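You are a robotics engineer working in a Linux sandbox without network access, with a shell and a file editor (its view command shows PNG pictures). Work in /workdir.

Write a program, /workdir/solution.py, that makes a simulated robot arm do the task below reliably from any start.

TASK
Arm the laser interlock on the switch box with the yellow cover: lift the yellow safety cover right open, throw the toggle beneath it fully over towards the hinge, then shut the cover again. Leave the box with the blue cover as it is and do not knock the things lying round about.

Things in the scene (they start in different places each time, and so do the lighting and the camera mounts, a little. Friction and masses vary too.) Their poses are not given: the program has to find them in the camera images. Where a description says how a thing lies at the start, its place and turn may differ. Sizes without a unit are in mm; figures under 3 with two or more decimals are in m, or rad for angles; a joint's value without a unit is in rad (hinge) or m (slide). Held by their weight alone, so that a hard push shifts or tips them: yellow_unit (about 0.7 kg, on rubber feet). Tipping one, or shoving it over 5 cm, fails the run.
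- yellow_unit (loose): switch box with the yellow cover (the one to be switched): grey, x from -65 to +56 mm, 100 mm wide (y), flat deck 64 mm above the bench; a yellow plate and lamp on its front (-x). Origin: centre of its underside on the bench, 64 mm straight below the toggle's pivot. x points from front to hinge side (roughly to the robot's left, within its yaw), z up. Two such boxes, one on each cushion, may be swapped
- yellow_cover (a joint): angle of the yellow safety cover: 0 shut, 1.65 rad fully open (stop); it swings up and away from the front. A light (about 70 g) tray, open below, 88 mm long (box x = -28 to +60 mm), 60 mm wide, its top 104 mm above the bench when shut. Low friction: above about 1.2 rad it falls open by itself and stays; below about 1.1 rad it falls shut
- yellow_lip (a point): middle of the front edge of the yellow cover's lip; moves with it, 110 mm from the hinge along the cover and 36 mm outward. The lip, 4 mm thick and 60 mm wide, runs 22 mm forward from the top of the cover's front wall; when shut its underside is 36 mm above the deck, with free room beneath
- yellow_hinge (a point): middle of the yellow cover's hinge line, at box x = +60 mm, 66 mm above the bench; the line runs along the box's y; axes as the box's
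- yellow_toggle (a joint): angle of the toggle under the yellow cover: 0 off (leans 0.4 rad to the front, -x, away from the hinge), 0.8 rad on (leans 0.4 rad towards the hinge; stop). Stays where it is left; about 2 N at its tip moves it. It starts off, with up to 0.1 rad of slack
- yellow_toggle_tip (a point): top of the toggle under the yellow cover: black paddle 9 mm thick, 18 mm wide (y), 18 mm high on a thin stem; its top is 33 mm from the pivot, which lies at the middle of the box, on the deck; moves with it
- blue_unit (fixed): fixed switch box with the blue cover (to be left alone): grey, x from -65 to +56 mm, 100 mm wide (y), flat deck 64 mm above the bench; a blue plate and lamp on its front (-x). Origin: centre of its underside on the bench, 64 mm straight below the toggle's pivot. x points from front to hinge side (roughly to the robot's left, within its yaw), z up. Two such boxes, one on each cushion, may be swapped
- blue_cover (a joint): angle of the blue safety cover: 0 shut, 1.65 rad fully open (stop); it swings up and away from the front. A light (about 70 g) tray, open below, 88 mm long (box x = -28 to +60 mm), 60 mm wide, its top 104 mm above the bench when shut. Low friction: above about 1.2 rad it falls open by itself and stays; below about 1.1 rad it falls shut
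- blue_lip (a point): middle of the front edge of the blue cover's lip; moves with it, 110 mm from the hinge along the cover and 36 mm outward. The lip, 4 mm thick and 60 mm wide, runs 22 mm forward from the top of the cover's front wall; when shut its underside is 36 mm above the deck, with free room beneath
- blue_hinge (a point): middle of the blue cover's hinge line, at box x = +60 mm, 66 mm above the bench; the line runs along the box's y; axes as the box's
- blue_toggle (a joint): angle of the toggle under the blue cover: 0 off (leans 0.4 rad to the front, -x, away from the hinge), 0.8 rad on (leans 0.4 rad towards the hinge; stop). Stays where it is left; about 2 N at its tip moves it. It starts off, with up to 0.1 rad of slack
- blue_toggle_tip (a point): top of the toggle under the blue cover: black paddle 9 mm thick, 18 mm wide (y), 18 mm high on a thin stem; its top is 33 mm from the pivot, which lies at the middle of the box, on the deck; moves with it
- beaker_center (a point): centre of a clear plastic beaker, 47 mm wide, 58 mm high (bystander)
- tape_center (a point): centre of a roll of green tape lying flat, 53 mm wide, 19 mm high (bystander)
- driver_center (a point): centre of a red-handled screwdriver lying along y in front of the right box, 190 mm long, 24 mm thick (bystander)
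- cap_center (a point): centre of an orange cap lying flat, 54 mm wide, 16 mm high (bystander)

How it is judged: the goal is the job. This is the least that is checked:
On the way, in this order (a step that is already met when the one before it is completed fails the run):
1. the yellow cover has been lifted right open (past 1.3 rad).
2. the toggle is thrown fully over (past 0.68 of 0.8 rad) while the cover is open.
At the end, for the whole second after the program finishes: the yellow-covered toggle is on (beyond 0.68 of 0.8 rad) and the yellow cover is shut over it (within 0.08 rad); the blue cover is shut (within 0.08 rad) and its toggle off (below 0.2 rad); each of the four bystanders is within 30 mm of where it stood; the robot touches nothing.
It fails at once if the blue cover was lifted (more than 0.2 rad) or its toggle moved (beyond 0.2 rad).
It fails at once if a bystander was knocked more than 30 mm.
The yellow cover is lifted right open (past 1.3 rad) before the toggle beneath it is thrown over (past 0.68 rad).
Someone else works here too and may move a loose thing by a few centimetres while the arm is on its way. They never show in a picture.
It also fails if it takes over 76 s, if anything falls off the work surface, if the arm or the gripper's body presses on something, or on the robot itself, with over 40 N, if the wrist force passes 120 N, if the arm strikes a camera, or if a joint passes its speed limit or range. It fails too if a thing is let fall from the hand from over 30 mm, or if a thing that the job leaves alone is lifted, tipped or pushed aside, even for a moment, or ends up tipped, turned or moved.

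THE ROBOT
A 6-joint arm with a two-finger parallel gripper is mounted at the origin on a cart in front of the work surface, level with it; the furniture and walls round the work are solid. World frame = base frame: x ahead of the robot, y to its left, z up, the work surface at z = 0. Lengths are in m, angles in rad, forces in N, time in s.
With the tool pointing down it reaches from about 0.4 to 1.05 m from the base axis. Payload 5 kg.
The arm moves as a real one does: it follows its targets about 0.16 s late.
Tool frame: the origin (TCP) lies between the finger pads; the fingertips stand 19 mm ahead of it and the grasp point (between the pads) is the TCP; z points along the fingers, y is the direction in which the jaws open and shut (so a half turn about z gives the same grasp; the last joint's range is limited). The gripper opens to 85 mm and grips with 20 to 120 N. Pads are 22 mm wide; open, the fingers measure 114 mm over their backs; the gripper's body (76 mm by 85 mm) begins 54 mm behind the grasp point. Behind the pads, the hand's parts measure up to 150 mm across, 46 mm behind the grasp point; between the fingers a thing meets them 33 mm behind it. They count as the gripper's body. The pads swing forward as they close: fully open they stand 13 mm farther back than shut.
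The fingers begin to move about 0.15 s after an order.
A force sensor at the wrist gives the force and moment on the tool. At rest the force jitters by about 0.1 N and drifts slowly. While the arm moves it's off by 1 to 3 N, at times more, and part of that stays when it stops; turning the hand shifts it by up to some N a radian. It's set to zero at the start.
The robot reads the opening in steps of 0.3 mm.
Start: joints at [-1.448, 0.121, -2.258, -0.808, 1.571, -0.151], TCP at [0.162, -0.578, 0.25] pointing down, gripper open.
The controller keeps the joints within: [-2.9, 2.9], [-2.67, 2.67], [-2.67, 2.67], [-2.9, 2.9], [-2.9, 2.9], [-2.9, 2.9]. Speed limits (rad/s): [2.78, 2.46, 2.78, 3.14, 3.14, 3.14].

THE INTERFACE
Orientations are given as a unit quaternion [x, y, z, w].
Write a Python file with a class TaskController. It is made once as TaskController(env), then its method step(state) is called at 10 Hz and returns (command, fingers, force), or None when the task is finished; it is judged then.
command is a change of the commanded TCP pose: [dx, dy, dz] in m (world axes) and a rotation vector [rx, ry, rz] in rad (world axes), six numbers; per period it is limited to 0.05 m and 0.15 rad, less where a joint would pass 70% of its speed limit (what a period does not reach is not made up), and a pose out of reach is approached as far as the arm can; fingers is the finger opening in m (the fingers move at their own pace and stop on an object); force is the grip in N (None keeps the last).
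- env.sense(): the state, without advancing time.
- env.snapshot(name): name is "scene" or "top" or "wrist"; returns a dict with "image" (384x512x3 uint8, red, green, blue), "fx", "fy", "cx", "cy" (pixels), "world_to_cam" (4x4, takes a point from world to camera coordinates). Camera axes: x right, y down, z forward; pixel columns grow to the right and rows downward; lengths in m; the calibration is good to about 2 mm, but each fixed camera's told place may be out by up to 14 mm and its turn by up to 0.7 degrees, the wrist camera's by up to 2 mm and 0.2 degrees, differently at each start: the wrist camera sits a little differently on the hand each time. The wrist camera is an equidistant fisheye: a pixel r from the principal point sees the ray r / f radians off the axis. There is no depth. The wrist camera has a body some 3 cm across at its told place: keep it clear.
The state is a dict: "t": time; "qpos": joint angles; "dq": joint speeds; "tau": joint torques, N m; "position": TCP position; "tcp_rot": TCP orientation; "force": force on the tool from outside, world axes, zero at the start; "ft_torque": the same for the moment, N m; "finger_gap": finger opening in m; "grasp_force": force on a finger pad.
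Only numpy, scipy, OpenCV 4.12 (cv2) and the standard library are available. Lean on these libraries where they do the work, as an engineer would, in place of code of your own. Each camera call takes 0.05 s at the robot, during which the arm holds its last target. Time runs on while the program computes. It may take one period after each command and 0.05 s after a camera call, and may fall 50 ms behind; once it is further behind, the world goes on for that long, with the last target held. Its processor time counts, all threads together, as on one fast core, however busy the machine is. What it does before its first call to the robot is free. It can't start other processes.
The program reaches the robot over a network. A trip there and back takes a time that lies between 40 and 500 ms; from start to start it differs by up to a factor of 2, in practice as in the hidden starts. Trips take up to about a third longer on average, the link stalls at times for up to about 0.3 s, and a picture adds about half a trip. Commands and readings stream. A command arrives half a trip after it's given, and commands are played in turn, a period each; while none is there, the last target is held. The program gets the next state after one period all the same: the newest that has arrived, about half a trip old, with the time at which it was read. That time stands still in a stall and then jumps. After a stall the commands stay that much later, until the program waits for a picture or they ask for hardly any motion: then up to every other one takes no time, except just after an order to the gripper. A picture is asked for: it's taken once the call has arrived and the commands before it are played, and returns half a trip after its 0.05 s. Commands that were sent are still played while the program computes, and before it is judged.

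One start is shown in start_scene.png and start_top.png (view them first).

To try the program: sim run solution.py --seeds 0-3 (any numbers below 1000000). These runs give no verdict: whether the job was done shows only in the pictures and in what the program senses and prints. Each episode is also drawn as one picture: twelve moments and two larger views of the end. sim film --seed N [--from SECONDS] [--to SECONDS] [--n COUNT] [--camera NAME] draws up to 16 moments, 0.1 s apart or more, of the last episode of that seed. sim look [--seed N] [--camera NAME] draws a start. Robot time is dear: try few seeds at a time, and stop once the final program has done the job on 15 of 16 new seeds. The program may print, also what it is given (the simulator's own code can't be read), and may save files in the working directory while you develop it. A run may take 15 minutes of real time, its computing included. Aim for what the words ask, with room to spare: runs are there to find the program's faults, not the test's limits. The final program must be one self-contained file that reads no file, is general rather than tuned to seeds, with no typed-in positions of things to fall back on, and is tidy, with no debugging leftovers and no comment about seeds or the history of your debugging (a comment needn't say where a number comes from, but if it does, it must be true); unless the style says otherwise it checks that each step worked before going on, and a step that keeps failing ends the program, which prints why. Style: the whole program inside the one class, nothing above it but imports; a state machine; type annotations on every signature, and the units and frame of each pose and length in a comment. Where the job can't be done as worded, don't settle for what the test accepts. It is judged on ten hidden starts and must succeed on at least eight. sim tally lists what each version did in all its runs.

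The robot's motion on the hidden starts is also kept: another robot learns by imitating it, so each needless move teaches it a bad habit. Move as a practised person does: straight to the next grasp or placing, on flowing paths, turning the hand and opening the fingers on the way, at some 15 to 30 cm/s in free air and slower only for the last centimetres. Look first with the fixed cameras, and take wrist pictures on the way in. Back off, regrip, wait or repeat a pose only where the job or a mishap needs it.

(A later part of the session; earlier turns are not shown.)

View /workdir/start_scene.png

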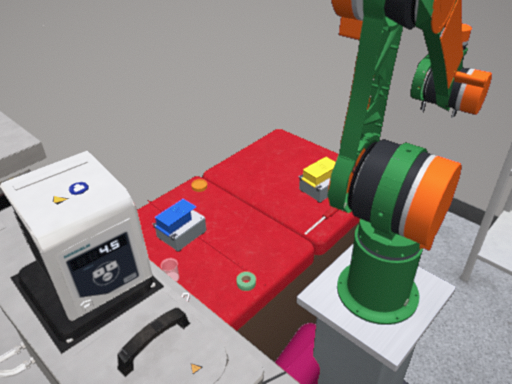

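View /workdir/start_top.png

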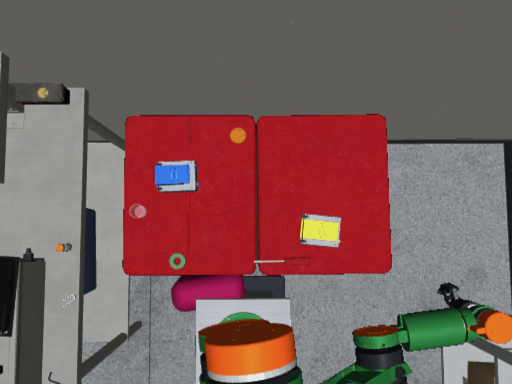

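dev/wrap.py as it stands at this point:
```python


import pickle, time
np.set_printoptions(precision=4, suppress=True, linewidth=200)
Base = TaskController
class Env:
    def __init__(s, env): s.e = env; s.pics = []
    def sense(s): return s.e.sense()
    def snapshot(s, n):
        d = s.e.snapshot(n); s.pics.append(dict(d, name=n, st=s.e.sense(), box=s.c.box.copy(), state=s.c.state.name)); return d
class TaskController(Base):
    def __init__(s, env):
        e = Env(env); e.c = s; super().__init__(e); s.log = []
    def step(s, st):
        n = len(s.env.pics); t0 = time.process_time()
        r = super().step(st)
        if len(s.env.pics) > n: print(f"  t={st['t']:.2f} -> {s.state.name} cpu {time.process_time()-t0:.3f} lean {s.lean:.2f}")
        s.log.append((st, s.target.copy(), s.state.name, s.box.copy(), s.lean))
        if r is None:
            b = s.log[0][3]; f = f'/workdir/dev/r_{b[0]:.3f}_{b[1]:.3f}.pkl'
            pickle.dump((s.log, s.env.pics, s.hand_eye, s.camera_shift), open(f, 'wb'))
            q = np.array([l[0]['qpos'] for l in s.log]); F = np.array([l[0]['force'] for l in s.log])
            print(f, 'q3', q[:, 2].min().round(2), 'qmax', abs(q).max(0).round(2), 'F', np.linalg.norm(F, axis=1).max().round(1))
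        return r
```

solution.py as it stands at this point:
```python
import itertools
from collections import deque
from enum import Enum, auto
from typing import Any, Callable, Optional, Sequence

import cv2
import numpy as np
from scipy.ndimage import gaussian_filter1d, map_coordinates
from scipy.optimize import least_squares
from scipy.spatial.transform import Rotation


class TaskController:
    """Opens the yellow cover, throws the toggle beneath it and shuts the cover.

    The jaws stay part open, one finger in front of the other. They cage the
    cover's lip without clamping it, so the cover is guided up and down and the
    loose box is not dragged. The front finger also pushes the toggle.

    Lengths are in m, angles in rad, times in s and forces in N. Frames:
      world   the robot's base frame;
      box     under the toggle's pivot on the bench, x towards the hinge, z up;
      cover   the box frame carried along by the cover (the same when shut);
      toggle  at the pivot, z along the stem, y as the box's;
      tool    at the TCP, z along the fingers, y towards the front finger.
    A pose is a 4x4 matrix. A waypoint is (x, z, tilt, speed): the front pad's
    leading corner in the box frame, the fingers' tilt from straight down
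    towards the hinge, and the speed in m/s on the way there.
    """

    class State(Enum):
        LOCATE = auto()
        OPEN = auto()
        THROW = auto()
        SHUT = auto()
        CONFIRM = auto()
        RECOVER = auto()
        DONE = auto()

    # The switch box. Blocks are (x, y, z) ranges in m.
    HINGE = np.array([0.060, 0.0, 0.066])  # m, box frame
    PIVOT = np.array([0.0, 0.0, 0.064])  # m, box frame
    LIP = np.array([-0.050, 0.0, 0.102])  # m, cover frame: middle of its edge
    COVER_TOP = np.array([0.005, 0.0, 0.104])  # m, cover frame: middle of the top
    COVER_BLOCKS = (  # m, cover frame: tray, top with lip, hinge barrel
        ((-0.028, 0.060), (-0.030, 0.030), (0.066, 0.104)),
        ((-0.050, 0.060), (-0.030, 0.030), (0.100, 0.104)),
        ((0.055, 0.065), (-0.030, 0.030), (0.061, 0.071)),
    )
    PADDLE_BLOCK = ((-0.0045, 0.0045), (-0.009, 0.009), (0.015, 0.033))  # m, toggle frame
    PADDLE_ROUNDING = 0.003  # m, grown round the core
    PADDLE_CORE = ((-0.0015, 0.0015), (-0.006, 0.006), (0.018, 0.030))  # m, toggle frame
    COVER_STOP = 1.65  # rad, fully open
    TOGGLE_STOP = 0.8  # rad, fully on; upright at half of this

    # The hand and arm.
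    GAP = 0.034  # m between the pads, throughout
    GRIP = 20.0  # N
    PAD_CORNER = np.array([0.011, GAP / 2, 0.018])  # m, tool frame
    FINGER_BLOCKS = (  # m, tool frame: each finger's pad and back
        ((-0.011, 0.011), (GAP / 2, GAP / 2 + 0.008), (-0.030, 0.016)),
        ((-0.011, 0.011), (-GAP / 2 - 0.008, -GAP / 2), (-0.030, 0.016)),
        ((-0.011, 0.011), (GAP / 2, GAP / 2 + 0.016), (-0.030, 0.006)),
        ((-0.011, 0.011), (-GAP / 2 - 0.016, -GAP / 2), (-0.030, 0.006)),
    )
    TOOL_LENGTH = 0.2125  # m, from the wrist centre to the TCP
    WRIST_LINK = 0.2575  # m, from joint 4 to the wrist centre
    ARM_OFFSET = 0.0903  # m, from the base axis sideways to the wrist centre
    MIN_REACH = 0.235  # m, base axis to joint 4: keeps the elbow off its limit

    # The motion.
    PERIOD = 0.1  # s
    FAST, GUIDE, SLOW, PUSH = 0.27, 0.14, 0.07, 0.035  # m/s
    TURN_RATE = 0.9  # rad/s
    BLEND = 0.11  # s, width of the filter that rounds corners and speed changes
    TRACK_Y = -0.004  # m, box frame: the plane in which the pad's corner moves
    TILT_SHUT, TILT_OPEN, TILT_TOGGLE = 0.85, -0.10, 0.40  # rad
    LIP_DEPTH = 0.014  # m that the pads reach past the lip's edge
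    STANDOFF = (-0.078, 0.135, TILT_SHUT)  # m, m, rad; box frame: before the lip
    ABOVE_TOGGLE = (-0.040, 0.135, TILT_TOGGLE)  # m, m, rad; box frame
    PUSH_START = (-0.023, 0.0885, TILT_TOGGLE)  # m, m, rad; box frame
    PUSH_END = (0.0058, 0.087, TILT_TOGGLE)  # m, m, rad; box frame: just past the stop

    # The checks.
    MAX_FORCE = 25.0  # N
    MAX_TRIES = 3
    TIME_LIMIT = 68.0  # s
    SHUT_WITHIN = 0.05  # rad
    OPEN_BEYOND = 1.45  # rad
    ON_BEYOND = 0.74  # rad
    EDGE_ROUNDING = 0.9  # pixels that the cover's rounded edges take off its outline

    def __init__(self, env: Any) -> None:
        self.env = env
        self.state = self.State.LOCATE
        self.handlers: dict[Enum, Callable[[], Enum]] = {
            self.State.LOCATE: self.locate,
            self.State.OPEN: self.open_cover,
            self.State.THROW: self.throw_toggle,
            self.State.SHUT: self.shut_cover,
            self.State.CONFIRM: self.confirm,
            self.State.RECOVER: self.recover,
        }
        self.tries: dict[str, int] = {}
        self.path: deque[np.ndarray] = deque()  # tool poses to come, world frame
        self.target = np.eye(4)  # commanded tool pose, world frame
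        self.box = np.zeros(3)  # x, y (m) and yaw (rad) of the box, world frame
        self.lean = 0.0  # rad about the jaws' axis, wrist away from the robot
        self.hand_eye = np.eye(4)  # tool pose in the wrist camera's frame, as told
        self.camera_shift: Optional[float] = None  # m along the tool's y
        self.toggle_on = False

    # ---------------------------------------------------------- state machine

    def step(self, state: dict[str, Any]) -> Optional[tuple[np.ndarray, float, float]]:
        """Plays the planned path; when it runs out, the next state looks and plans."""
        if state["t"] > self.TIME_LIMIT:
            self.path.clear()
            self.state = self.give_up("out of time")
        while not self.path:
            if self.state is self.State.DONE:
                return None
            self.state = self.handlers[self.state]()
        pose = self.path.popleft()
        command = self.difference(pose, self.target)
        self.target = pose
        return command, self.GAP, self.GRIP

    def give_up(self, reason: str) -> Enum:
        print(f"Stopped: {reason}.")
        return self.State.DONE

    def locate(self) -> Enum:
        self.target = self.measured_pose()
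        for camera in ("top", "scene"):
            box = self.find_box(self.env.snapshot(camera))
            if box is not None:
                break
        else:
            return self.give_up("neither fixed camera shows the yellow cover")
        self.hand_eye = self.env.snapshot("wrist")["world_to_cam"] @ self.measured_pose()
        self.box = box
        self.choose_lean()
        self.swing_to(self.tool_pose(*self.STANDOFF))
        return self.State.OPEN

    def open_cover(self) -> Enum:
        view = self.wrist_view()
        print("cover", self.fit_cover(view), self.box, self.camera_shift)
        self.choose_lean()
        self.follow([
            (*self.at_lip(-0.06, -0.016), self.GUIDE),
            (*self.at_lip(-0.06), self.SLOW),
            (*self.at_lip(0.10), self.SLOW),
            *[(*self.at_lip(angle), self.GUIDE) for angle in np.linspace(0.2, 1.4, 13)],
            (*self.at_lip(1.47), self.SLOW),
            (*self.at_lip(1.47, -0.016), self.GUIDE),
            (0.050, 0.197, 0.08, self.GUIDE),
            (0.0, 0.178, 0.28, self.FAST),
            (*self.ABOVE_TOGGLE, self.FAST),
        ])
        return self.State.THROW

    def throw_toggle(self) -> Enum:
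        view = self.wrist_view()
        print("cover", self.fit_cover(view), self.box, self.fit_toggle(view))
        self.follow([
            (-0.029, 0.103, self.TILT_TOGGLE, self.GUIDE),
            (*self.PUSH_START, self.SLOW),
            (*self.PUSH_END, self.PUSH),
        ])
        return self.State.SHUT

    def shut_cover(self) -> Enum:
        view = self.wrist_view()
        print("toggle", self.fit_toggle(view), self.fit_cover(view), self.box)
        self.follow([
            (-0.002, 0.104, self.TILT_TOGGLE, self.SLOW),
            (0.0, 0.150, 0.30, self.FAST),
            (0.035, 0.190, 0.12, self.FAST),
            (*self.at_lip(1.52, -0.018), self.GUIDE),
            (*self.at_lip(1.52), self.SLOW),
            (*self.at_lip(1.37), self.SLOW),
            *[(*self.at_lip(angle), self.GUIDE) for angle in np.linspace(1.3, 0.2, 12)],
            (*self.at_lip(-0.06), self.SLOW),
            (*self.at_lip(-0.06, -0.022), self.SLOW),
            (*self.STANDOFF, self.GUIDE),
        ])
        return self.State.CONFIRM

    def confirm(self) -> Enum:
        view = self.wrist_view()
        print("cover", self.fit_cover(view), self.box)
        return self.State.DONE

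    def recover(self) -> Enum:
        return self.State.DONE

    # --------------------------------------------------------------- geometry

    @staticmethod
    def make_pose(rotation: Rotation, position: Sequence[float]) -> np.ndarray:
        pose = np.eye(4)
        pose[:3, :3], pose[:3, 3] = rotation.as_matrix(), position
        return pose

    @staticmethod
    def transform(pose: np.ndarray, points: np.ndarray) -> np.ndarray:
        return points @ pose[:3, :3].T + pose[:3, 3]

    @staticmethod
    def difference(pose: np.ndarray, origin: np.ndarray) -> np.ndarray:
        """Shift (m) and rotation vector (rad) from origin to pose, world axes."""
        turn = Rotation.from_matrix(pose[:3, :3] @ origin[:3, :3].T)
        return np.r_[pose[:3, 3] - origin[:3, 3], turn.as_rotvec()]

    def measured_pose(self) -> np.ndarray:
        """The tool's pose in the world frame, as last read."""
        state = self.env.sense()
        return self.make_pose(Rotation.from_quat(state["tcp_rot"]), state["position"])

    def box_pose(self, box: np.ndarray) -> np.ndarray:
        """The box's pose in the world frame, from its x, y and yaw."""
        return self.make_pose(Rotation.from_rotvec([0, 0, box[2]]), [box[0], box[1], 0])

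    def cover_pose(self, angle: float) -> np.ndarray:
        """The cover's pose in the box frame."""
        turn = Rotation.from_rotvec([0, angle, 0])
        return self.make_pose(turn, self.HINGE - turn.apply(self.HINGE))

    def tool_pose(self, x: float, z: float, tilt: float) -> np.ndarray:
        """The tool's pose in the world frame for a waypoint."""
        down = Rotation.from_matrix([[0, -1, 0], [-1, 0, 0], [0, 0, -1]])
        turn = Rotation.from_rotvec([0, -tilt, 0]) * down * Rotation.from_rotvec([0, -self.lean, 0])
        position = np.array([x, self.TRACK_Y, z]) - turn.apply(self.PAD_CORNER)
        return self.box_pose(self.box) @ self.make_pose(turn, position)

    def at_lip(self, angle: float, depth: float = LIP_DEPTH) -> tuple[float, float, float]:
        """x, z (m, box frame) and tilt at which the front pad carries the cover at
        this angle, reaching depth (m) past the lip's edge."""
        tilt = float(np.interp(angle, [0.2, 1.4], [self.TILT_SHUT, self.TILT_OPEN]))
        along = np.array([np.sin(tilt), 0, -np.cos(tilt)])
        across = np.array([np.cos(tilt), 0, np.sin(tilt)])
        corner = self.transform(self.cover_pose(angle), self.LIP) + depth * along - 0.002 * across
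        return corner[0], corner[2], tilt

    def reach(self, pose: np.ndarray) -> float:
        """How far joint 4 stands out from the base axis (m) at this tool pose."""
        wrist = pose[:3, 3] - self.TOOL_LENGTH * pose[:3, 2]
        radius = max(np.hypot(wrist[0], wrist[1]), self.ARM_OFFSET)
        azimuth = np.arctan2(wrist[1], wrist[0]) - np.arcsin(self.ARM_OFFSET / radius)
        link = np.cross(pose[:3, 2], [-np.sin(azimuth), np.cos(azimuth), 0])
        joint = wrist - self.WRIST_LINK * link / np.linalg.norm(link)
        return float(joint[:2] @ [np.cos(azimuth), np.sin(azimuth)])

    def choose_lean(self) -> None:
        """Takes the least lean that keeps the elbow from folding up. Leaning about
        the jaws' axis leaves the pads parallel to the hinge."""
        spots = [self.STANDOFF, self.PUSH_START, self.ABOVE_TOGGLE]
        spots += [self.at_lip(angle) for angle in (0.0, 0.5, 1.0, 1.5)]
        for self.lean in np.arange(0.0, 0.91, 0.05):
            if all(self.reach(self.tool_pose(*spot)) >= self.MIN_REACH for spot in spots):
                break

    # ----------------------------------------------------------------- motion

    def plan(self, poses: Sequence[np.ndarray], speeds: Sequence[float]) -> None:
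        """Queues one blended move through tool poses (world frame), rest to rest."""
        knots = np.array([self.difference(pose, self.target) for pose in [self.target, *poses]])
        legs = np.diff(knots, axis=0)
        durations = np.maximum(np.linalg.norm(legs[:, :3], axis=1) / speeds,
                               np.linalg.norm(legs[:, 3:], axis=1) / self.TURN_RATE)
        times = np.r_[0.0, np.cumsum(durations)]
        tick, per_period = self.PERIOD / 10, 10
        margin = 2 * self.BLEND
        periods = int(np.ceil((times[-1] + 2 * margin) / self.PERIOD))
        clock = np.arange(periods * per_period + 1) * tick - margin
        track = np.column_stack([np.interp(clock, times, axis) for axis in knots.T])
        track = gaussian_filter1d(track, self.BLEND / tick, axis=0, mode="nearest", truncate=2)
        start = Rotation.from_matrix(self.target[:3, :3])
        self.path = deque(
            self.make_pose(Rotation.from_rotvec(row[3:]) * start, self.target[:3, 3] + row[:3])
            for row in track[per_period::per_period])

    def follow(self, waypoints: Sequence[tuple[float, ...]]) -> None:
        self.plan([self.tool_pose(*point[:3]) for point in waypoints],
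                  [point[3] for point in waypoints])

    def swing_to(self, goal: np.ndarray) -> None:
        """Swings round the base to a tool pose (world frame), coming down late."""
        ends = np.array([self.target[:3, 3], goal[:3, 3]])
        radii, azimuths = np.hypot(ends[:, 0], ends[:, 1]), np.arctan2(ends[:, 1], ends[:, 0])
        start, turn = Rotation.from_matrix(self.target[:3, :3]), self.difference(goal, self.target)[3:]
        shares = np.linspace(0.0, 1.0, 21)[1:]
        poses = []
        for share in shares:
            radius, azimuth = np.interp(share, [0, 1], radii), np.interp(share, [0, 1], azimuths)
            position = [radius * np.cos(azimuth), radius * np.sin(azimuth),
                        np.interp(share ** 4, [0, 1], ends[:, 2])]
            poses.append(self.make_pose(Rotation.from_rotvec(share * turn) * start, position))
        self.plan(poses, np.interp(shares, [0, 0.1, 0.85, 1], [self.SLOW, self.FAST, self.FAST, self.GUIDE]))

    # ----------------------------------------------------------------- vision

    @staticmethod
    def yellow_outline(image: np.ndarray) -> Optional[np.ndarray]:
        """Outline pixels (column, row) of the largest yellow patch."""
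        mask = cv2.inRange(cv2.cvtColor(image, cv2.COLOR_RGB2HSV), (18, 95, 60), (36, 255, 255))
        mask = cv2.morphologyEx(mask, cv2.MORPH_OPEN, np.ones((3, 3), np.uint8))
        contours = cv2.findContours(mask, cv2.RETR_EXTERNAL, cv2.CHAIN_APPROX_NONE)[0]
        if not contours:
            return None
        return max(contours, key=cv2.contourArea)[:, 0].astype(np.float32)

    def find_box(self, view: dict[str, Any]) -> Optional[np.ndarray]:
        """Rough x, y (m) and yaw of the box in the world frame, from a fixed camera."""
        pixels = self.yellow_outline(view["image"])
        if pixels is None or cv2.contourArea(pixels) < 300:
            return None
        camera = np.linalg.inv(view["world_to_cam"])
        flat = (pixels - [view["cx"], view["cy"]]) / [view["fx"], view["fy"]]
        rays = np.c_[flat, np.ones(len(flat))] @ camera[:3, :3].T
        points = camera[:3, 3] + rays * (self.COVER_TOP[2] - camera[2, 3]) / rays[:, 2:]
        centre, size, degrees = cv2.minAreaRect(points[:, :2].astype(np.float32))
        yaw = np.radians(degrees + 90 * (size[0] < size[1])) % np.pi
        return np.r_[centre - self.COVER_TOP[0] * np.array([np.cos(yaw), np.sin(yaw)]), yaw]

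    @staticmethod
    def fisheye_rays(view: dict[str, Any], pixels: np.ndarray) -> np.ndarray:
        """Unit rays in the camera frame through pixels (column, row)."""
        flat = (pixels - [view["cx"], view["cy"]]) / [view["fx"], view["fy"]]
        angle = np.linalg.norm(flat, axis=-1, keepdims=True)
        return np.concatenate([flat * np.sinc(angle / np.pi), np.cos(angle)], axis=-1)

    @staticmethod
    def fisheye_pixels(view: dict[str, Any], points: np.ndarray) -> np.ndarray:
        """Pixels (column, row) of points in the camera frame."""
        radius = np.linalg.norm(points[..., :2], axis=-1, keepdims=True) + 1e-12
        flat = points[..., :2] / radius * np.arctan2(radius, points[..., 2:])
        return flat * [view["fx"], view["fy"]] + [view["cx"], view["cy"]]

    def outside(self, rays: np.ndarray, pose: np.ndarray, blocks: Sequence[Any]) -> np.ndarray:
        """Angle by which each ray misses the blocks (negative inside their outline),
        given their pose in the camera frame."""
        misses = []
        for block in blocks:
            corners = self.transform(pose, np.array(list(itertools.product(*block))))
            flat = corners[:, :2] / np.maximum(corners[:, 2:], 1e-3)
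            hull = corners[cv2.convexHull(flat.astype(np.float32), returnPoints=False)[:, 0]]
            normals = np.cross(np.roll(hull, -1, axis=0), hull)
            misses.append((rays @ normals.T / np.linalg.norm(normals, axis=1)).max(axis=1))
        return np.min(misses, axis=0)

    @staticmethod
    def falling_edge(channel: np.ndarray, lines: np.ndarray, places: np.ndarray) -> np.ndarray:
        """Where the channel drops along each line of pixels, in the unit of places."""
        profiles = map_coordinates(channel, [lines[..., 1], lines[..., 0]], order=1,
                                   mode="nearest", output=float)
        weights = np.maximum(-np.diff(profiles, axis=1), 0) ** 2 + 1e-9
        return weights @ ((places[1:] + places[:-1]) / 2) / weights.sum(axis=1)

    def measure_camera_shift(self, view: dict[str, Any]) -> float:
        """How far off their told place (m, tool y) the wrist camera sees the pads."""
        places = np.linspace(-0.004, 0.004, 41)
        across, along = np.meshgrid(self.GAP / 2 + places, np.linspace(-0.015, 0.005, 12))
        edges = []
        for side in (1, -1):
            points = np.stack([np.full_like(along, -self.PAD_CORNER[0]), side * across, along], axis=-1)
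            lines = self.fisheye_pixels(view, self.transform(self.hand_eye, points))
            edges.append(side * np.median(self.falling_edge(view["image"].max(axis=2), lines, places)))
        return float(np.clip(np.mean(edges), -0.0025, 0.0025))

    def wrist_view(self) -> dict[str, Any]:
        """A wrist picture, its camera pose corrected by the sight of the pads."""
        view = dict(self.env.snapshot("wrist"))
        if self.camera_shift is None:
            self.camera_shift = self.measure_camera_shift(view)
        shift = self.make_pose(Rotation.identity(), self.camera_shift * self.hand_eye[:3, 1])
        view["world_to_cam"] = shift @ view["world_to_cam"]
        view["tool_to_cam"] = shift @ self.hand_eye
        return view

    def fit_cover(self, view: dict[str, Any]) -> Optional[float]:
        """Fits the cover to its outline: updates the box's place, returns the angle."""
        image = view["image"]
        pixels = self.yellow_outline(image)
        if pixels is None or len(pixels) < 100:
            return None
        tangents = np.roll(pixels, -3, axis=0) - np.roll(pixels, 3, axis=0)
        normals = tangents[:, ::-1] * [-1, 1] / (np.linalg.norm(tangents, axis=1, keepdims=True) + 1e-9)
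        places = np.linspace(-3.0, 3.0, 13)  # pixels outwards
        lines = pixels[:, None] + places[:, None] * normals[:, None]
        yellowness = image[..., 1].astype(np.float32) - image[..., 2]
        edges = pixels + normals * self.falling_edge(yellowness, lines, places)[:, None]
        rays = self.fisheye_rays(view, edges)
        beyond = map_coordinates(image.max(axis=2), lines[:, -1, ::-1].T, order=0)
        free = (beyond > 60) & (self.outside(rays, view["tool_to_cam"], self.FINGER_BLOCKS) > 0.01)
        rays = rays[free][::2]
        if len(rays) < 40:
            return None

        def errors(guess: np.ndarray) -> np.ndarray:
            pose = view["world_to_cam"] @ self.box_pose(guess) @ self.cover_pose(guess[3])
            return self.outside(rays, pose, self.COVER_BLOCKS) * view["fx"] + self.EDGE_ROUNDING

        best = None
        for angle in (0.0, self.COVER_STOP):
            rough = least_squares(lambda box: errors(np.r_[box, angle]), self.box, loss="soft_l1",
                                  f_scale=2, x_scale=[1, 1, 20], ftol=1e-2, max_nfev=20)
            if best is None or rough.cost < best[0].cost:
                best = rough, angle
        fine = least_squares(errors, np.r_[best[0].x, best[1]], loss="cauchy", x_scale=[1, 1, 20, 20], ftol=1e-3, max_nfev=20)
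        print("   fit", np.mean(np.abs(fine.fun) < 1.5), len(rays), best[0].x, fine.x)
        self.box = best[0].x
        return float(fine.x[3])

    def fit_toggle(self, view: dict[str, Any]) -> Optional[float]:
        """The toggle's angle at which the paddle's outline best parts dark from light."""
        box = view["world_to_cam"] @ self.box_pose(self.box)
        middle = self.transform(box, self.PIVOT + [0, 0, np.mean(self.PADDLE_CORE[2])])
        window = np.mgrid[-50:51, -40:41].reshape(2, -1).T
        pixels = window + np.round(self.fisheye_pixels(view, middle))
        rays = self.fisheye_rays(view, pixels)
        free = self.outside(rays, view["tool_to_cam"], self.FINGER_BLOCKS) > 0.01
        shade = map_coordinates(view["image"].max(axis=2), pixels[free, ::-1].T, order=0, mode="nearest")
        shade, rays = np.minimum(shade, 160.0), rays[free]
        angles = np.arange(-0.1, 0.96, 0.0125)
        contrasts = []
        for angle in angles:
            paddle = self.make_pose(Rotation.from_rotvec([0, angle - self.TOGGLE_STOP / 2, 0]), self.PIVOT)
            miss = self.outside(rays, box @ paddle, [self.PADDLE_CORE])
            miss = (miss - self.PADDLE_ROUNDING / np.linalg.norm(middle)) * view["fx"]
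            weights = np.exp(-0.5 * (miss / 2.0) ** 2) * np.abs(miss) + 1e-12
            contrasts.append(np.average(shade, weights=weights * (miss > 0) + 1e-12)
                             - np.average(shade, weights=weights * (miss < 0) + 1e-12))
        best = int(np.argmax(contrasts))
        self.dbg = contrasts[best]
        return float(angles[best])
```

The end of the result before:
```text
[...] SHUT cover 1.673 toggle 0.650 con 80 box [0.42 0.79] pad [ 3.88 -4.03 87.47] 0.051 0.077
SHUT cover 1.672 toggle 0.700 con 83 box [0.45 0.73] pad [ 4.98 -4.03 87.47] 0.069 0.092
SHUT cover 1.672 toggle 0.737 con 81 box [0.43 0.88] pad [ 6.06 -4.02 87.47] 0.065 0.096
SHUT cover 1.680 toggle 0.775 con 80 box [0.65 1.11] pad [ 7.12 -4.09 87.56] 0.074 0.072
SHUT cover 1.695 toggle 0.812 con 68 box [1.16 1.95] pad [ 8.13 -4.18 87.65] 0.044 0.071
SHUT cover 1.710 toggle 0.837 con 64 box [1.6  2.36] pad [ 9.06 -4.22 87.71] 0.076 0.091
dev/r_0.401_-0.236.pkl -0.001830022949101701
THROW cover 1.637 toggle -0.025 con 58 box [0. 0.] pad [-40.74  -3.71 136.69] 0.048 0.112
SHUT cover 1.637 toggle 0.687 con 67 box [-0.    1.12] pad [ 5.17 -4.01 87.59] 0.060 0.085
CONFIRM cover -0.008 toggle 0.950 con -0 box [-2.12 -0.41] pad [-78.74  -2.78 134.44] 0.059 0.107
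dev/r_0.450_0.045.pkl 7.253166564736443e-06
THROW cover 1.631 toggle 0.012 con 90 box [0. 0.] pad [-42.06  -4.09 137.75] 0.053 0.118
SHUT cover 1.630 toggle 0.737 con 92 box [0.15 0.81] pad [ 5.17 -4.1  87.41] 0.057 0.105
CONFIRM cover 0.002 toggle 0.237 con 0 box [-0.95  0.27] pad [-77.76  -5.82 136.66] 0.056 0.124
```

```bash
cd /workdir; cat > solution.py <<'E'
import itertools
from collections import Counter, deque
from enum import Enum, auto
from typing import Any, Callable, Optional, Sequence

import cv2
import numpy as np
from scipy.ndimage import gaussian_filter1d, map_coordinates
from scipy.optimize import least_squares
from scipy.spatial.transform import Rotation


class TaskController:
    """Opens the yellow cover, throws the toggle beneath it and shuts the cover.

    The jaws stay part open, one finger in front of the other. They cage the
    cover's lip without clamping it, so the cover is guided up and down and the
    loose box is not dragged. The front finger also pushes the toggle. Each state
    checks the step before it in a picture and then plans one blended move.

    Lengths are in m, angles in rad, times in s and forces in N. Frames:
      world   the robot's base frame;
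      box     under the toggle's pivot on the bench, x towards the hinge, z up;
      cover   the box frame carried along by the cover (the same when shut);
      toggle  at the pivot, z along the stem, y as the box's;
      tool    at the TCP, z along the fingers, y towards the front finger.
    A pose is a 4x4 matrix. A spot is (x, z, tilt): the front pad's leading corner
    in the box frame, and the fingers' tilt from straight down towards the hinge.
    A waypoint is a spot followed by the speed in m/s on the way there.
    """

    class State(Enum):
        LOCATE = auto()
        OPEN = auto()
        THROW = auto()
        SHUT = auto()
        CONFIRM = auto()
        RECOVER = auto()
        DONE = auto()

    # The switch box. Blocks are (x, y, z) ranges.
    HINGE = np.array([0.060, 0.0, 0.066])  # m, box frame
    PIVOT = np.array([0.0, 0.0, 0.064])  # m, box frame
    LIP = np.array([-0.050, 0.0, 0.102])  # m, cover frame: middle of its edge
    COVER_TOP = np.array([0.005, 0.0, 0.104])  # m, cover frame: middle of the top
    COVER_BLOCKS = (  # m, cover frame: tray, top with lip, hinge barrel
        ((-0.028, 0.060), (-0.030, 0.030), (0.066, 0.104)),
        ((-0.050, 0.060), (-0.030, 0.030), (0.100, 0.104)),
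        ((0.055, 0.065), (-0.030, 0.030), (0.061, 0.071)),
    )
    PADDLE_CORE = ((-0.0015, 0.0015), (-0.006, 0.006), (0.018, 0.030))  # m, toggle frame
    PADDLE_ROUNDING = 0.003  # m, grown all round the core
    COVER_STOP = 1.65  # rad, fully open
    TOGGLE_STOP = 0.8  # rad, fully on; upright at half of this

    # The hand and arm.
    GAP = 0.034  # m between the pads, throughout
    GRIP = 20.0  # N
    PAD_CORNER = np.array([0.011, GAP / 2, 0.018])  # m, tool frame
    FINGER_BLOCKS = (  # m, tool frame: the two pads and the two fingers' backs
        ((-0.011, 0.011), (GAP / 2, GAP / 2 + 0.008), (-0.030, 0.016)),
        ((-0.011, 0.011), (-GAP / 2 - 0.008, -GAP / 2), (-0.030, 0.016)),
        ((-0.011, 0.011), (GAP / 2, GAP / 2 + 0.016), (-0.030, 0.006)),
        ((-0.011, 0.011), (-GAP / 2 - 0.016, -GAP / 2), (-0.030, 0.006)),
    )
    TOOL_LENGTH = 0.2125  # m, from the wrist centre to the TCP
    WRIST_LINK = 0.2575  # m, from joint 4 to the wrist centre
    ARM_OFFSET = 0.0903  # m, from the base axis sideways to the wrist centre
    MIN_REACH = 0.235  # m, base axis to joint 4: keeps the elbow off its limit

    # The motion.
    PERIOD = 0.1  # s
    FAST, GUIDE, SLOW, PUSH = 0.27, 0.15, 0.07, 0.035  # m/s
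    TURN_RATE = 0.9  # rad/s
    BLEND = 0.11  # s, width of the filter that rounds corners and speed changes
    TRACK_Y = -0.004  # m, box frame: the plane in which the pad's corner moves
    TILT_SHUT, TILT_OPEN, TILT_TOGGLE = 0.85, -0.10, 0.40  # rad
    LIP_DEPTH = 0.014  # m that the front pad reaches past the lip's edge
    UNDER_LIP = -0.06  # rad: a cover angle that puts the shut lip between the pads
    STANDOFF = (-0.078, 0.135, TILT_SHUT)  # spot: clear above and before the lip
    ABOVE_TOGGLE = (-0.040, 0.135, TILT_TOGGLE)  # spot
    PUSH_END = (0.0075, 0.0842, TILT_TOGGLE)  # spot: just past the toggle's stop
    PUSH_RADIUS = 0.024  # m, from the pivot to where the pad meets the paddle
    BACK_OFF = 0.05  # m along the tool's -z after a mishap

    # The checks.
    MAX_FORCE = 35.0  # N
    MAX_RETRIES = 3  # for each kind of mishap
    TIME_LIMIT = 72.0  # s
    SHUT_WITHIN = 0.05  # rad
    OPEN_BEYOND = 1.45  # rad
    ON_BEYOND = 0.735  # rad
    EDGE_ROUNDING = 0.9  # pixels that the cover's rounded edges take off its outline
    FINGER_MARGIN = 0.01  # rad, as seen by the wrist camera

    def __init__(self, env: Any) -> None:
        self.env = env
        self.state = self.State.LOCATE
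        self.handlers: dict[Enum, Callable[[], Enum]] = {
            self.State.LOCATE: self.locate,
            self.State.OPEN: self.open_cover,
            self.State.THROW: self.throw_toggle,
            self.State.SHUT: self.shut_cover,
            self.State.CONFIRM: self.confirm,
            self.State.RECOVER: self.recover,
        }
        self.mishaps: Counter[str] = Counter()
        self.path: deque[np.ndarray] = deque()  # tool poses to come, world frame
        self.target = np.eye(4)  # commanded tool pose, world frame
        self.box = np.zeros(3)  # x, y (m) and yaw (rad) of the box, world frame
        self.lean = 0.0  # rad about the jaws' axis, wrist away from the robot
        self.hand_eye = np.eye(4)  # tool pose in the wrist camera's frame, as told
        self.camera_shift: Optional[float] = None  # m along the tool's y
        self.extra_push = 0.0  # m along the box's x, beyond PUSH_END
        self.toggle_on = False

    # ---------------------------------------------------------- state machine

    def step(self, state: dict[str, Any]) -> Optional[tuple[np.ndarray, float, float]]:
        """Plays the planned path; when it runs out, the next state looks and plans."""
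        if state["t"] > self.TIME_LIMIT:
            self.state = self.give_up("out of time")
        elif np.linalg.norm(state["force"]) > self.MAX_FORCE and self.state is not self.State.RECOVER:
            self.state = self.retry("the hand met something")
        while not self.path:
            if self.state is self.State.DONE:
                return None
            self.state = self.handlers[self.state]()
        pose = self.path.popleft()
        command = self.difference(pose, self.target)
        self.target = pose
        return command, self.GAP, self.GRIP

    def locate(self) -> Enum:
        """Finds the box with a fixed camera and heads for the lip."""
        box = self.find_box(self.env.snapshot("top"))
        if box is None:
            box = self.find_box(self.env.snapshot("scene"))
        if box is None:
            return self.give_up("neither fixed camera shows the yellow cover")
        self.box = box
        wrist = self.env.snapshot("wrist")
        self.target = self.measured_pose()
        self.hand_eye = wrist["world_to_cam"] @ self.target
        self.choose_lean()
        self.swing_to(self.tool_pose(*self.STANDOFF))
        return self.State.OPEN

    def open_cover(self) -> Enum:
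        """Finds the box exactly, swings the cover open and moves over the toggle."""
        cover = self.fit_cover(self.wrist_view())
        if cover is None or cover > self.OPEN_BEYOND:
            return self.retry("the shut yellow cover is not in sight")
        self.choose_lean()
        self.follow([  # m, m, rad, m/s; box frame
            (-0.073, 0.118, self.TILT_SHUT, self.GUIDE),
            (*self.at_lip(self.UNDER_LIP, -0.016), self.GUIDE),
            (*self.at_lip(self.UNDER_LIP), self.SLOW),
            (*self.at_lip(0.1), self.SLOW),
            *[(*self.at_lip(angle), self.GUIDE) for angle in np.linspace(0.2, 1.4, 13)],
            (*self.at_lip(1.47), self.SLOW),
            (*self.at_lip(1.47, -0.016), self.GUIDE),
            (0.050, 0.197, 0.08, self.GUIDE),
            (0.0, 0.178, 0.28, self.FAST),
            (*self.ABOVE_TOGGLE, self.FAST),
        ])
        return self.State.THROW

    def throw_toggle(self) -> Enum:
        """Checks that the cover is open and pushes the toggle over. The push slopes
        down, so that the pad's friction holds the box on its feet."""
        cover = self.fit_cover(self.wrist_view())
        if cover is None or cover < self.OPEN_BEYOND:
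            return self.retry("the cover did not open")
        self.extra_push = 0.0
        self.follow([  # m, m, rad, m/s; box frame
            (-0.030, 0.103, self.TILT_TOGGLE, self.GUIDE),
            (-0.024, 0.0875, self.TILT_TOGGLE, self.SLOW),
            (-0.003, 0.0873, self.TILT_TOGGLE, self.PUSH),
            (*self.PUSH_END, self.PUSH),
        ])
        return self.State.SHUT

    def shut_cover(self) -> Enum:
        """Checks that the toggle is fully over, then lowers the cover."""
        view = self.wrist_view()
        toggle = None if self.fit_cover(view) is None else self.fit_toggle(view)
        if toggle is None or toggle < 0.7 * self.TOGGLE_STOP:
            return self.retry("the toggle did not go over")
        if toggle < self.ON_BEYOND:
            return self.push_further(self.TOGGLE_STOP - toggle)
        self.toggle_on = True
        self.follow([  # m, m, rad, m/s; box frame
            (-0.002, 0.102, self.TILT_TOGGLE, self.SLOW),
            (0.0, 0.150, 0.30, self.FAST),
            *self.shutting_waypoints(),
        ])
        return self.State.CONFIRM

    def confirm(self) -> Enum:
        """Checks that the cover is shut, with the hand already clear."""
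        cover = self.fit_cover(self.wrist_view())
        if cover is None or cover > self.SHUT_WITHIN:
            return self.retry("the cover did not shut")
        print("Done: the toggle is on and the yellow cover is shut.")
        return self.State.DONE

    def recover(self) -> Enum:
        """Looks again from farther back and takes the job up where it stands."""
        cover = self.fit_cover(self.wrist_view())
        self.target = self.measured_pose()
        if cover is None:
            return self.retry("the yellow cover is not in sight")
        self.choose_lean()
        if cover < self.OPEN_BEYOND:
            self.follow([(*self.STANDOFF, self.GUIDE)])
            return self.State.CONFIRM if self.toggle_on else self.State.OPEN
        if self.toggle_on:
            self.follow(self.shutting_waypoints())
            return self.State.CONFIRM
        self.follow([(*self.ABOVE_TOGGLE, self.GUIDE)])
        return self.State.THROW

    def push_further(self, shortfall: float) -> Enum:
        """Pushes the toggle on by the angle that it still lacks."""
        reason = "the toggle stops short"
        if not self.may_retry(reason):
            return self.give_up(reason)
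        self.extra_push += shortfall * self.PUSH_RADIUS
        x, z, tilt = self.PUSH_END
        self.follow([(x + self.extra_push, z, tilt, self.PUSH)])
        return self.State.SHUT

    def retry(self, reason: str) -> Enum:
        """Draws the hand straight back and lets it settle for a fresh look."""
        if not self.may_retry(reason):
            return self.give_up(reason)
        clear = self.target @ self.make_pose(Rotation.identity(), [0, 0, -self.BACK_OFF])
        self.plan([clear], [self.GUIDE])
        self.path.extend([clear] * 3)
        return self.State.RECOVER

    def may_retry(self, reason: str) -> bool:
        self.mishaps[reason] += 1
        print(f"Mishap: {reason}.")
        return self.mishaps[reason] <= self.MAX_RETRIES

    def give_up(self, reason: str) -> Enum:
        self.path.clear()
        print(f"Giving up: {reason}.")
        return self.State.DONE

    # --------------------------------------------------------------- geometry

    @staticmethod
    def make_pose(rotation: Rotation, position: Sequence[float]) -> np.ndarray:
        pose = np.eye(4)
        pose[:3, :3], pose[:3, 3] = rotation.as_matrix(), position
        return pose

    @staticmethod
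    def transform(pose: np.ndarray, points: np.ndarray) -> np.ndarray:
        return points @ pose[:3, :3].T + pose[:3, 3]

    @staticmethod
    def difference(pose: np.ndarray, origin: np.ndarray) -> np.ndarray:
        """Shift (m) and rotation vector (rad) from origin to pose, world axes."""
        turn = Rotation.from_matrix(pose[:3, :3] @ origin[:3, :3].T)
        return np.r_[pose[:3, 3] - origin[:3, 3], turn.as_rotvec()]

    def measured_pose(self) -> np.ndarray:
        """The tool's pose in the world frame, as last read."""
        state = self.env.sense()
        return self.make_pose(Rotation.from_quat(state["tcp_rot"]), state["position"])

    def box_pose(self, box: np.ndarray) -> np.ndarray:
        """The box's pose in the world frame, from its x, y (m) and yaw."""
        return self.make_pose(Rotation.from_rotvec([0, 0, box[2]]), [box[0], box[1], 0])

    def cover_pose(self, angle: float) -> np.ndarray:
        """The cover's pose in the box frame."""
        turn = Rotation.from_rotvec([0, angle, 0])
        return self.make_pose(turn, self.HINGE - turn.apply(self.HINGE))

    def toggle_pose(self, angle: float) -> np.ndarray:
        """The toggle's pose in the box frame."""
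        return self.make_pose(Rotation.from_rotvec([0, angle - self.TOGGLE_STOP / 2, 0]), self.PIVOT)

    def tool_pose(self, x: float, z: float, tilt: float) -> np.ndarray:
        """The tool's pose in the world frame at a spot."""
        down = Rotation.from_matrix([[0, -1, 0], [-1, 0, 0], [0, 0, -1]])
        turn = Rotation.from_rotvec([0, -tilt, 0]) * down * Rotation.from_rotvec([0, -self.lean, 0])
        position = np.array([x, self.TRACK_Y, z]) - turn.apply(self.PAD_CORNER)
        return self.box_pose(self.box) @ self.make_pose(turn, position)

    def at_lip(self, angle: float, depth: float = LIP_DEPTH) -> tuple[float, float, float]:
        """The spot at which the front pad carries the cover at this angle, reaching
        depth (m along the fingers) past the lip's edge."""
        tilt = float(np.interp(angle, [0.2, 1.4], [self.TILT_SHUT, self.TILT_OPEN]))
        along = np.array([np.sin(tilt), 0, -np.cos(tilt)])
        across = np.array([np.cos(tilt), 0, np.sin(tilt)])
        half_lip = 0.002  # m, half its thickness
        corner = self.transform(self.cover_pose(angle), self.LIP) + depth * along - half_lip * across
        return corner[0], corner[2], tilt

    def reach(self, pose: np.ndarray) -> float:
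        """How far joint 4 stands out from the base axis (m) at a tool pose (world frame)."""
        wrist = pose[:3, 3] - self.TOOL_LENGTH * pose[:3, 2]
        radius = max(np.hypot(wrist[0], wrist[1]), self.ARM_OFFSET)
        azimuth = np.arctan2(wrist[1], wrist[0]) - np.arcsin(self.ARM_OFFSET / radius)
        link = np.cross(pose[:3, 2], [-np.sin(azimuth), np.cos(azimuth), 0])
        joint = wrist - self.WRIST_LINK * link / np.linalg.norm(link)
        return float(joint[:2] @ [np.cos(azimuth), np.sin(azimuth)])

    def choose_lean(self) -> None:
        """Takes the least lean that keeps the elbow from folding up. Leaning about
        the jaws' axis leaves the pads parallel to the hinge."""
        spots = [self.STANDOFF, self.ABOVE_TOGGLE, self.PUSH_END]
        spots += [self.at_lip(angle) for angle in (0.0, 0.5, 1.0, 1.5)]
        for lean in np.linspace(0.0, 0.9, 19):
            self.lean = lean
            if all(self.reach(self.tool_pose(*spot)) >= self.MIN_REACH for spot in spots):
                break

    # ----------------------------------------------------------------- motion

    def plan(self, poses: Sequence[np.ndarray], speeds: Sequence[float]) -> None:
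        """Queues one blended move through tool poses (world frame), rest to rest."""
        knots = np.array([self.difference(pose, self.target) for pose in [self.target, *poses]])
        legs = np.diff(knots, axis=0)
        durations = np.maximum(np.linalg.norm(legs[:, :3], axis=1) / speeds,
                               np.linalg.norm(legs[:, 3:], axis=1) / self.TURN_RATE)
        times = np.r_[0.0, np.cumsum(durations)]
        ticks = 10  # per period
        tick, margin = self.PERIOD / ticks, 2 * self.BLEND  # s
        periods = int(np.ceil((times[-1] + 2 * margin) / self.PERIOD))
        clock = np.arange(periods * ticks + 1) * tick - margin
        track = np.column_stack([np.interp(clock, times, axis) for axis in knots.T])
        track = gaussian_filter1d(track, self.BLEND / tick, axis=0, mode="nearest", truncate=2)
        start = Rotation.from_matrix(self.target[:3, :3])
        self.path = deque(
            self.make_pose(Rotation.from_rotvec(row[3:]) * start, self.target[:3, 3] + row[:3])
            for row in track[ticks::ticks])

    def follow(self, waypoints: Sequence[tuple[float, ...]]) -> None:
        self.plan([self.tool_pose(*point[:3]) for point in waypoints],
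                  [point[3] for point in waypoints])

    def swing_to(self, goal: np.ndarray) -> None:
        """Swings round the base to a tool pose (world frame), coming down late."""
        ends = np.array([self.target[:3, 3], goal[:3, 3]])
        radii, azimuths = np.hypot(ends[:, 0], ends[:, 1]), np.arctan2(ends[:, 1], ends[:, 0])
        start = Rotation.from_matrix(self.target[:3, :3])
        turn = self.difference(goal, self.target)[3:]
        shares = np.linspace(0.0, 1.0, 21)[1:]
        poses = []
        for share in shares:
            radius, azimuth = np.interp(share, [0, 1], radii), np.interp(share, [0, 1], azimuths)
            height = np.interp(share ** 4, [0, 1], ends[:, 2])
            poses.append(self.make_pose(Rotation.from_rotvec(share * turn) * start,
                                        [radius * np.cos(azimuth), radius * np.sin(azimuth), height]))
        speeds = np.interp(shares, [0, 0.1, 0.85, 1], [self.SLOW, self.FAST, self.FAST, self.GUIDE])
        self.plan(poses, speeds)

    def shutting_waypoints(self) -> list[tuple[float, ...]]:
        """Over the open lip, round and down with it, and out. The rear pad draws the
        cover past its balance; from there the front pad carries it."""
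        return [  # m, m, rad, m/s; box frame
            (0.035, 0.190, 0.12, self.FAST),
            (*self.at_lip(1.52, -0.018), self.GUIDE),
            (*self.at_lip(1.52), self.SLOW),
            (*self.at_lip(1.37), self.SLOW),
            *[(*self.at_lip(angle), self.GUIDE) for angle in np.linspace(1.3, 0.2, 12)],
            (*self.at_lip(self.UNDER_LIP), self.SLOW),
            (*self.at_lip(self.UNDER_LIP, -0.022), self.SLOW),
            (*self.STANDOFF, self.GUIDE),
        ]

    # ----------------------------------------------------------------- vision

    @staticmethod
    def yellowness(image: np.ndarray) -> np.ndarray:
        return cv2.subtract(image[..., 1], image[..., 2])

    def yellow_outline(self, image: np.ndarray) -> Optional[np.ndarray]:
        """Outline pixels (column, row) of the largest yellow patch."""
        mask = cv2.inRange(cv2.cvtColor(image, cv2.COLOR_RGB2HSV), (19, 95, 60), (36, 255, 255))
        mask[self.yellowness(image) < 48] = 0
        mask = cv2.morphologyEx(mask, cv2.MORPH_OPEN, np.ones((3, 3), np.uint8))
        contours = cv2.findContours(mask, cv2.RETR_EXTERNAL, cv2.CHAIN_APPROX_NONE)[0]
        largest = max(contours, key=cv2.contourArea, default=None)
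        if largest is None or cv2.contourArea(largest) < 300:
            return None
        return largest[:, 0].astype(np.float32)

    def find_box(self, view: dict[str, Any]) -> Optional[np.ndarray]:
        """Rough x, y (m) and yaw of the box in the world frame, from a fixed camera.
        The hinge side is the end towards the robot's left."""
        pixels = self.yellow_outline(view["image"])
        if pixels is None:
            return None
        camera = np.linalg.inv(view["world_to_cam"])
        flat = (pixels - [view["cx"], view["cy"]]) / [view["fx"], view["fy"]]
        rays = np.c_[flat, np.ones(len(flat))] @ camera[:3, :3].T
        points = camera[:3, 3] + rays * (self.COVER_TOP[2] - camera[2, 3]) / rays[:, 2:]
        centre, size, degrees = cv2.minAreaRect(points[:, :2].astype(np.float32))
        yaw = np.radians(degrees + 90 * (size[0] < size[1])) % np.pi
        return np.r_[centre - self.COVER_TOP[0] * np.array([np.cos(yaw), np.sin(yaw)]), yaw]

    @staticmethod
    def fisheye_rays(view: dict[str, Any], pixels: np.ndarray) -> np.ndarray:
        """Unit rays in the camera frame through pixels (column, row)."""
        flat = (pixels - [view["cx"], view["cy"]]) / [view["fx"], view["fy"]]
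        angle = np.linalg.norm(flat, axis=-1, keepdims=True)
        return np.concatenate([flat * np.sinc(angle / np.pi), np.cos(angle)], axis=-1)

    @staticmethod
    def fisheye_pixels(view: dict[str, Any], points: np.ndarray) -> np.ndarray:
        """Pixels (column, row) of points (m, camera frame)."""
        radius = np.linalg.norm(points[..., :2], axis=-1, keepdims=True) + 1e-12
        flat = points[..., :2] / radius * np.arctan2(radius, points[..., 2:])
        return flat * [view["fx"], view["fy"]] + [view["cx"], view["cy"]]

    @staticmethod
    def sample(channel: np.ndarray, pixels: np.ndarray) -> np.ndarray:
        """The channel's values at pixels (column, row)."""
        return map_coordinates(channel, [pixels[..., 1], pixels[..., 0]], order=1,
                               mode="nearest", output=float)

    def falling_edge(self, channel: np.ndarray, lines: np.ndarray, places: np.ndarray) -> np.ndarray:
        """Where the channel drops along each line of pixels, in the unit of places."""
        weights = np.maximum(-np.diff(self.sample(channel, lines), axis=1), 0) ** 2 + 1e-9
        return weights @ ((places[1:] + places[:-1]) / 2) / weights.sum(axis=1)

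    def outside(self, rays: np.ndarray, pose: np.ndarray, blocks: Sequence[Any]) -> np.ndarray:
        """Angle by which each ray misses the blocks (negative inside their outline),
        given their pose in the camera frame."""
        misses = []
        for block in blocks:
            corners = self.transform(pose, np.array(list(itertools.product(*block))))
            flat = corners[:, :2] / np.maximum(corners[:, 2:], 1e-3)
            hull = corners[cv2.convexHull(flat.astype(np.float32), returnPoints=False)[:, 0]]
            normals = np.cross(np.roll(hull, -1, axis=0), hull)
            normals /= np.linalg.norm(normals, axis=1, keepdims=True)
            misses.append((normals @ rays.T).max(axis=0))
        return np.min(misses, axis=0)

    def clear_of_fingers(self, view: dict[str, Any], rays: np.ndarray) -> np.ndarray:
        return self.outside(rays, view["tool_to_cam"], self.FINGER_BLOCKS) > self.FINGER_MARGIN

    def measure_camera_shift(self, view: dict[str, Any]) -> Optional[float]:
        """How far off their told place (m, tool y) the wrist camera sees the pads'
        far edges, if the two pads agree."""
        places = np.linspace(-0.004, 0.004, 41)  # m into the pad
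        y, z = np.meshgrid(self.GAP / 2 + places, np.linspace(-0.015, 0.005, 12))  # m, tool frame
        brightness = view["image"].max(axis=2)
        shifts = []
        for side in (1, -1):
            points = np.stack([np.full_like(z, -self.PAD_CORNER[0]), side * y, z], axis=-1)
            lines = self.fisheye_pixels(view, self.transform(self.hand_eye, points))
            shifts.append(side * np.median(self.falling_edge(brightness, lines, places)))
        return float(np.mean(shifts)) if np.ptp(shifts) < 0.001 else None

    def wrist_view(self) -> dict[str, Any]:
        """A wrist picture, its camera pose corrected by the sight of the pads."""
        view = dict(self.env.snapshot("wrist"))
        if self.camera_shift is None:
            self.camera_shift = self.measure_camera_shift(view)
        shift = self.make_pose(Rotation.identity(), (self.camera_shift or 0.0) * self.hand_eye[:3, 1])
        view["world_to_cam"] = shift @ view["world_to_cam"]
        view["tool_to_cam"] = shift @ self.hand_eye
        return view

    def cover_rays(self, view: dict[str, Any]) -> np.ndarray:
        """Rays (camera frame) along the cover's outline where the hand does not hide it."""
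        image = view["image"]
        pixels = self.yellow_outline(image)
        if pixels is None:
            return np.empty((0, 3))
        tangents = np.roll(pixels, -3, axis=0) - np.roll(pixels, 3, axis=0)
        normals = tangents[:, ::-1] * [-1, 1] / (np.linalg.norm(tangents, axis=1, keepdims=True) + 1e-9)
        places = np.linspace(-3.0, 3.0, 13)  # pixels outwards
        lines = pixels[:, None] + places[:, None] * normals[:, None]
        edges = pixels + normals * self.falling_edge(self.yellowness(image), lines, places)[:, None]
        rays = self.fisheye_rays(view, edges)
        against_hand = self.sample(image.max(axis=2), lines[:, -1]) < 60
        return rays[~against_hand & self.clear_of_fingers(view, rays)][::2]

    def fit_cover(self, view: dict[str, Any]) -> Optional[float]:
        """Fits the cover to its outline. If it fits, updates the box's place and
        returns the cover's angle."""
        rays = self.cover_rays(view)
        if len(rays) < 40:
            return None

        def errors(box: np.ndarray, angle: float) -> np.ndarray:
            pose = view["world_to_cam"] @ self.box_pose(box) @ self.cover_pose(angle)
            return self.outside(rays, pose, self.COVER_BLOCKS) * view["fx"] + self.EDGE_ROUNDING

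        def free_errors(guess: np.ndarray) -> np.ndarray:
            return errors(guess[:3], guess[3])

        scales = [1, 1, 20, 20]
        rests = (0.0, self.COVER_STOP)
        for rest in rests if self.state in (self.State.OPEN, self.State.CONFIRM) else rests[::-1]:
            box = self.box
            for loss, tolerance in (("soft_l1", 1e-2), ("cauchy", 1e-3)):
                box = least_squares(errors, box, args=(rest,), loss=loss, x_scale=scales[:3],
                                    ftol=tolerance, max_nfev=25).x
            free = least_squares(free_errors, np.r_[box, rest], loss="cauchy", x_scale=scales,
                                 ftol=1e-3, max_nfev=25)
            if np.mean(np.abs(free.fun) < 1.5) > 0.6 and abs(free.x[3] - rest) < 0.3:
                self.box = box
                return float(free.x[3])
        return None

    def fit_toggle(self, view: dict[str, Any]) -> Optional[float]:
        """The toggle's angle: that at which the paddle's outline best parts dark from light."""
        box = view["world_to_cam"] @ self.box_pose(self.box)
        middle = self.transform(box, self.PIVOT + [0, 0, self.PUSH_RADIUS])  # m, camera frame
        pixels = np.mgrid[-45:46, -35:36].reshape(2, -1).T + np.round(self.fisheye_pixels(view, middle))
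        rays = self.fisheye_rays(view, pixels)
        free = self.clear_of_fingers(view, rays)
        shade = np.minimum(self.sample(view["image"].max(axis=2), pixels[free]), 160.0)
        rays, rounding = rays[free], self.PADDLE_ROUNDING / np.linalg.norm(middle)
        angles = np.linspace(-0.1, 0.95, 71)
        contrasts = []
        for angle in angles:
            miss = self.outside(rays, box @ self.toggle_pose(angle), [self.PADDLE_CORE]) - rounding
            miss *= view["fx"]  # pixels
            band = np.exp(-0.5 * (miss / 2.0) ** 2) * np.abs(miss)
            contrasts.append(np.average(shade, weights=band * (miss > 0) + 1e-12)
                             - np.average(shade, weights=band * (miss < 0) + 1e-12))
        best = int(np.argmax(contrasts))
        return float(angles[best]) if contrasts[best] > 25 else None
E
python3 - <<'E'
s=open('/workdir/dev/wrap.py').read()
s=s.replace("    def step(s, st):","""    def fit_cover(s, v):
        b = s.box.copy(); a = super().fit_cover(v)
        d = (np.linalg.inv(s.box_pose(b)) @ s.box_pose(s.box))[:2, 3] * 1e3
        s.msg += f" cover {a if a is None else round(a,3)} moved {d.round(1)} {s.box[2]-b[2]:.3f}"; return a
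    def fit_toggle(s, v):
        a = super().fit_toggle(v); s.msg += f" TOGGLE {a if a is None else round(a,3)}"; return a
    def step(s, st):
        s.msg = ''""").replace('lean {s.lean:.2f}"','lean {s.lean:.2f}{s.msg}"').replace("print(f, 'q3'","print(f, 'shift', s.camera_shift and round(s.camera_shift*1e3,1), 'q3'")
open('/workdir/dev/wrap.py','w').write(s)
E
cat > dev/basin.py <<'E'
import pickle,numpy as np,sys,time
sys.path.insert(0,'.')
from solution import TaskController as C
class E:
    def snapshot(s,n): return s.d
e=E();rng=np.random.default_rng(0)
for f in sys.argv[1:]:
    log,pics,he,sh=pickle.load(open(f,'rb'));c=C(e);c.hand_eye=he;o=[]
    for d in pics[2:5]:
        e.d=d;v=c.wrist_view();c.state=c.State[d['state']];c.box=d['box'].copy();a=c.fit_cover(v);b=c.box.copy();ok=no=0;t0=time.process_time()
        for k in range(20):
            u=rng.uniform(0,6.28);c.box=b+[.07*np.cos(u),.07*np.sin(u),rng.uniform(-.4,.4)];c.state=c.State[d['state']] if k%2 else c.State.RECOVER;r=c.fit_cover(v)
            no+=r is None;ok+=r is not None and abs(r-a)<.02 and np.linalg.norm((c.box-b)[:2])<.001
        o.append(f'{a:.3f} ok {ok} none {no} {(time.process_time()-t0)/20:.3f}s')
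    c.box=b;print(f,o,c.fit_toggle(v),round(c.camera_shift*1e3,2))
E
python3 dev/basin.py dev/[rc]_*.pkl
```

```text
dev/c_0.401_-0.236.pkl ['-0.007 ok 6 none 12 0.094s', '1.638 ok 19 none 1 0.054s', '1.639 ok 18 none 2 0.068s'] 0.53 -1.83
dev/c_0.460_0.138.pkl ['-0.005 ok 9 none 11 0.097s', '1.646 ok 18 none 2 0.062s', '1.651 ok 17 none 3 0.061s'] 0.5900000000000001 -1.49
dev/c_0.612_-0.285.pkl ['-0.013 ok 10 none 6 0.089s', '1.631 ok 20 none 0 0.045s', '1.685 ok 19 none 1 0.058s'] 0.56 0.72
dev/r_0.401_-0.236.pkl ['-0.007 ok 10 none 10 0.069s', '1.639 ok 18 none 2 0.049s', '1.637 ok 15 none 5 0.061s'] 0.68 -1.83
dev/r_0.450_0.045.pkl ['-0.000 ok 9 none 11 0.072s', '1.634 ok 19 none 1 0.045s', '1.631 ok 17 none 3 0.056s'] 0.7250000000000001 0.01
```

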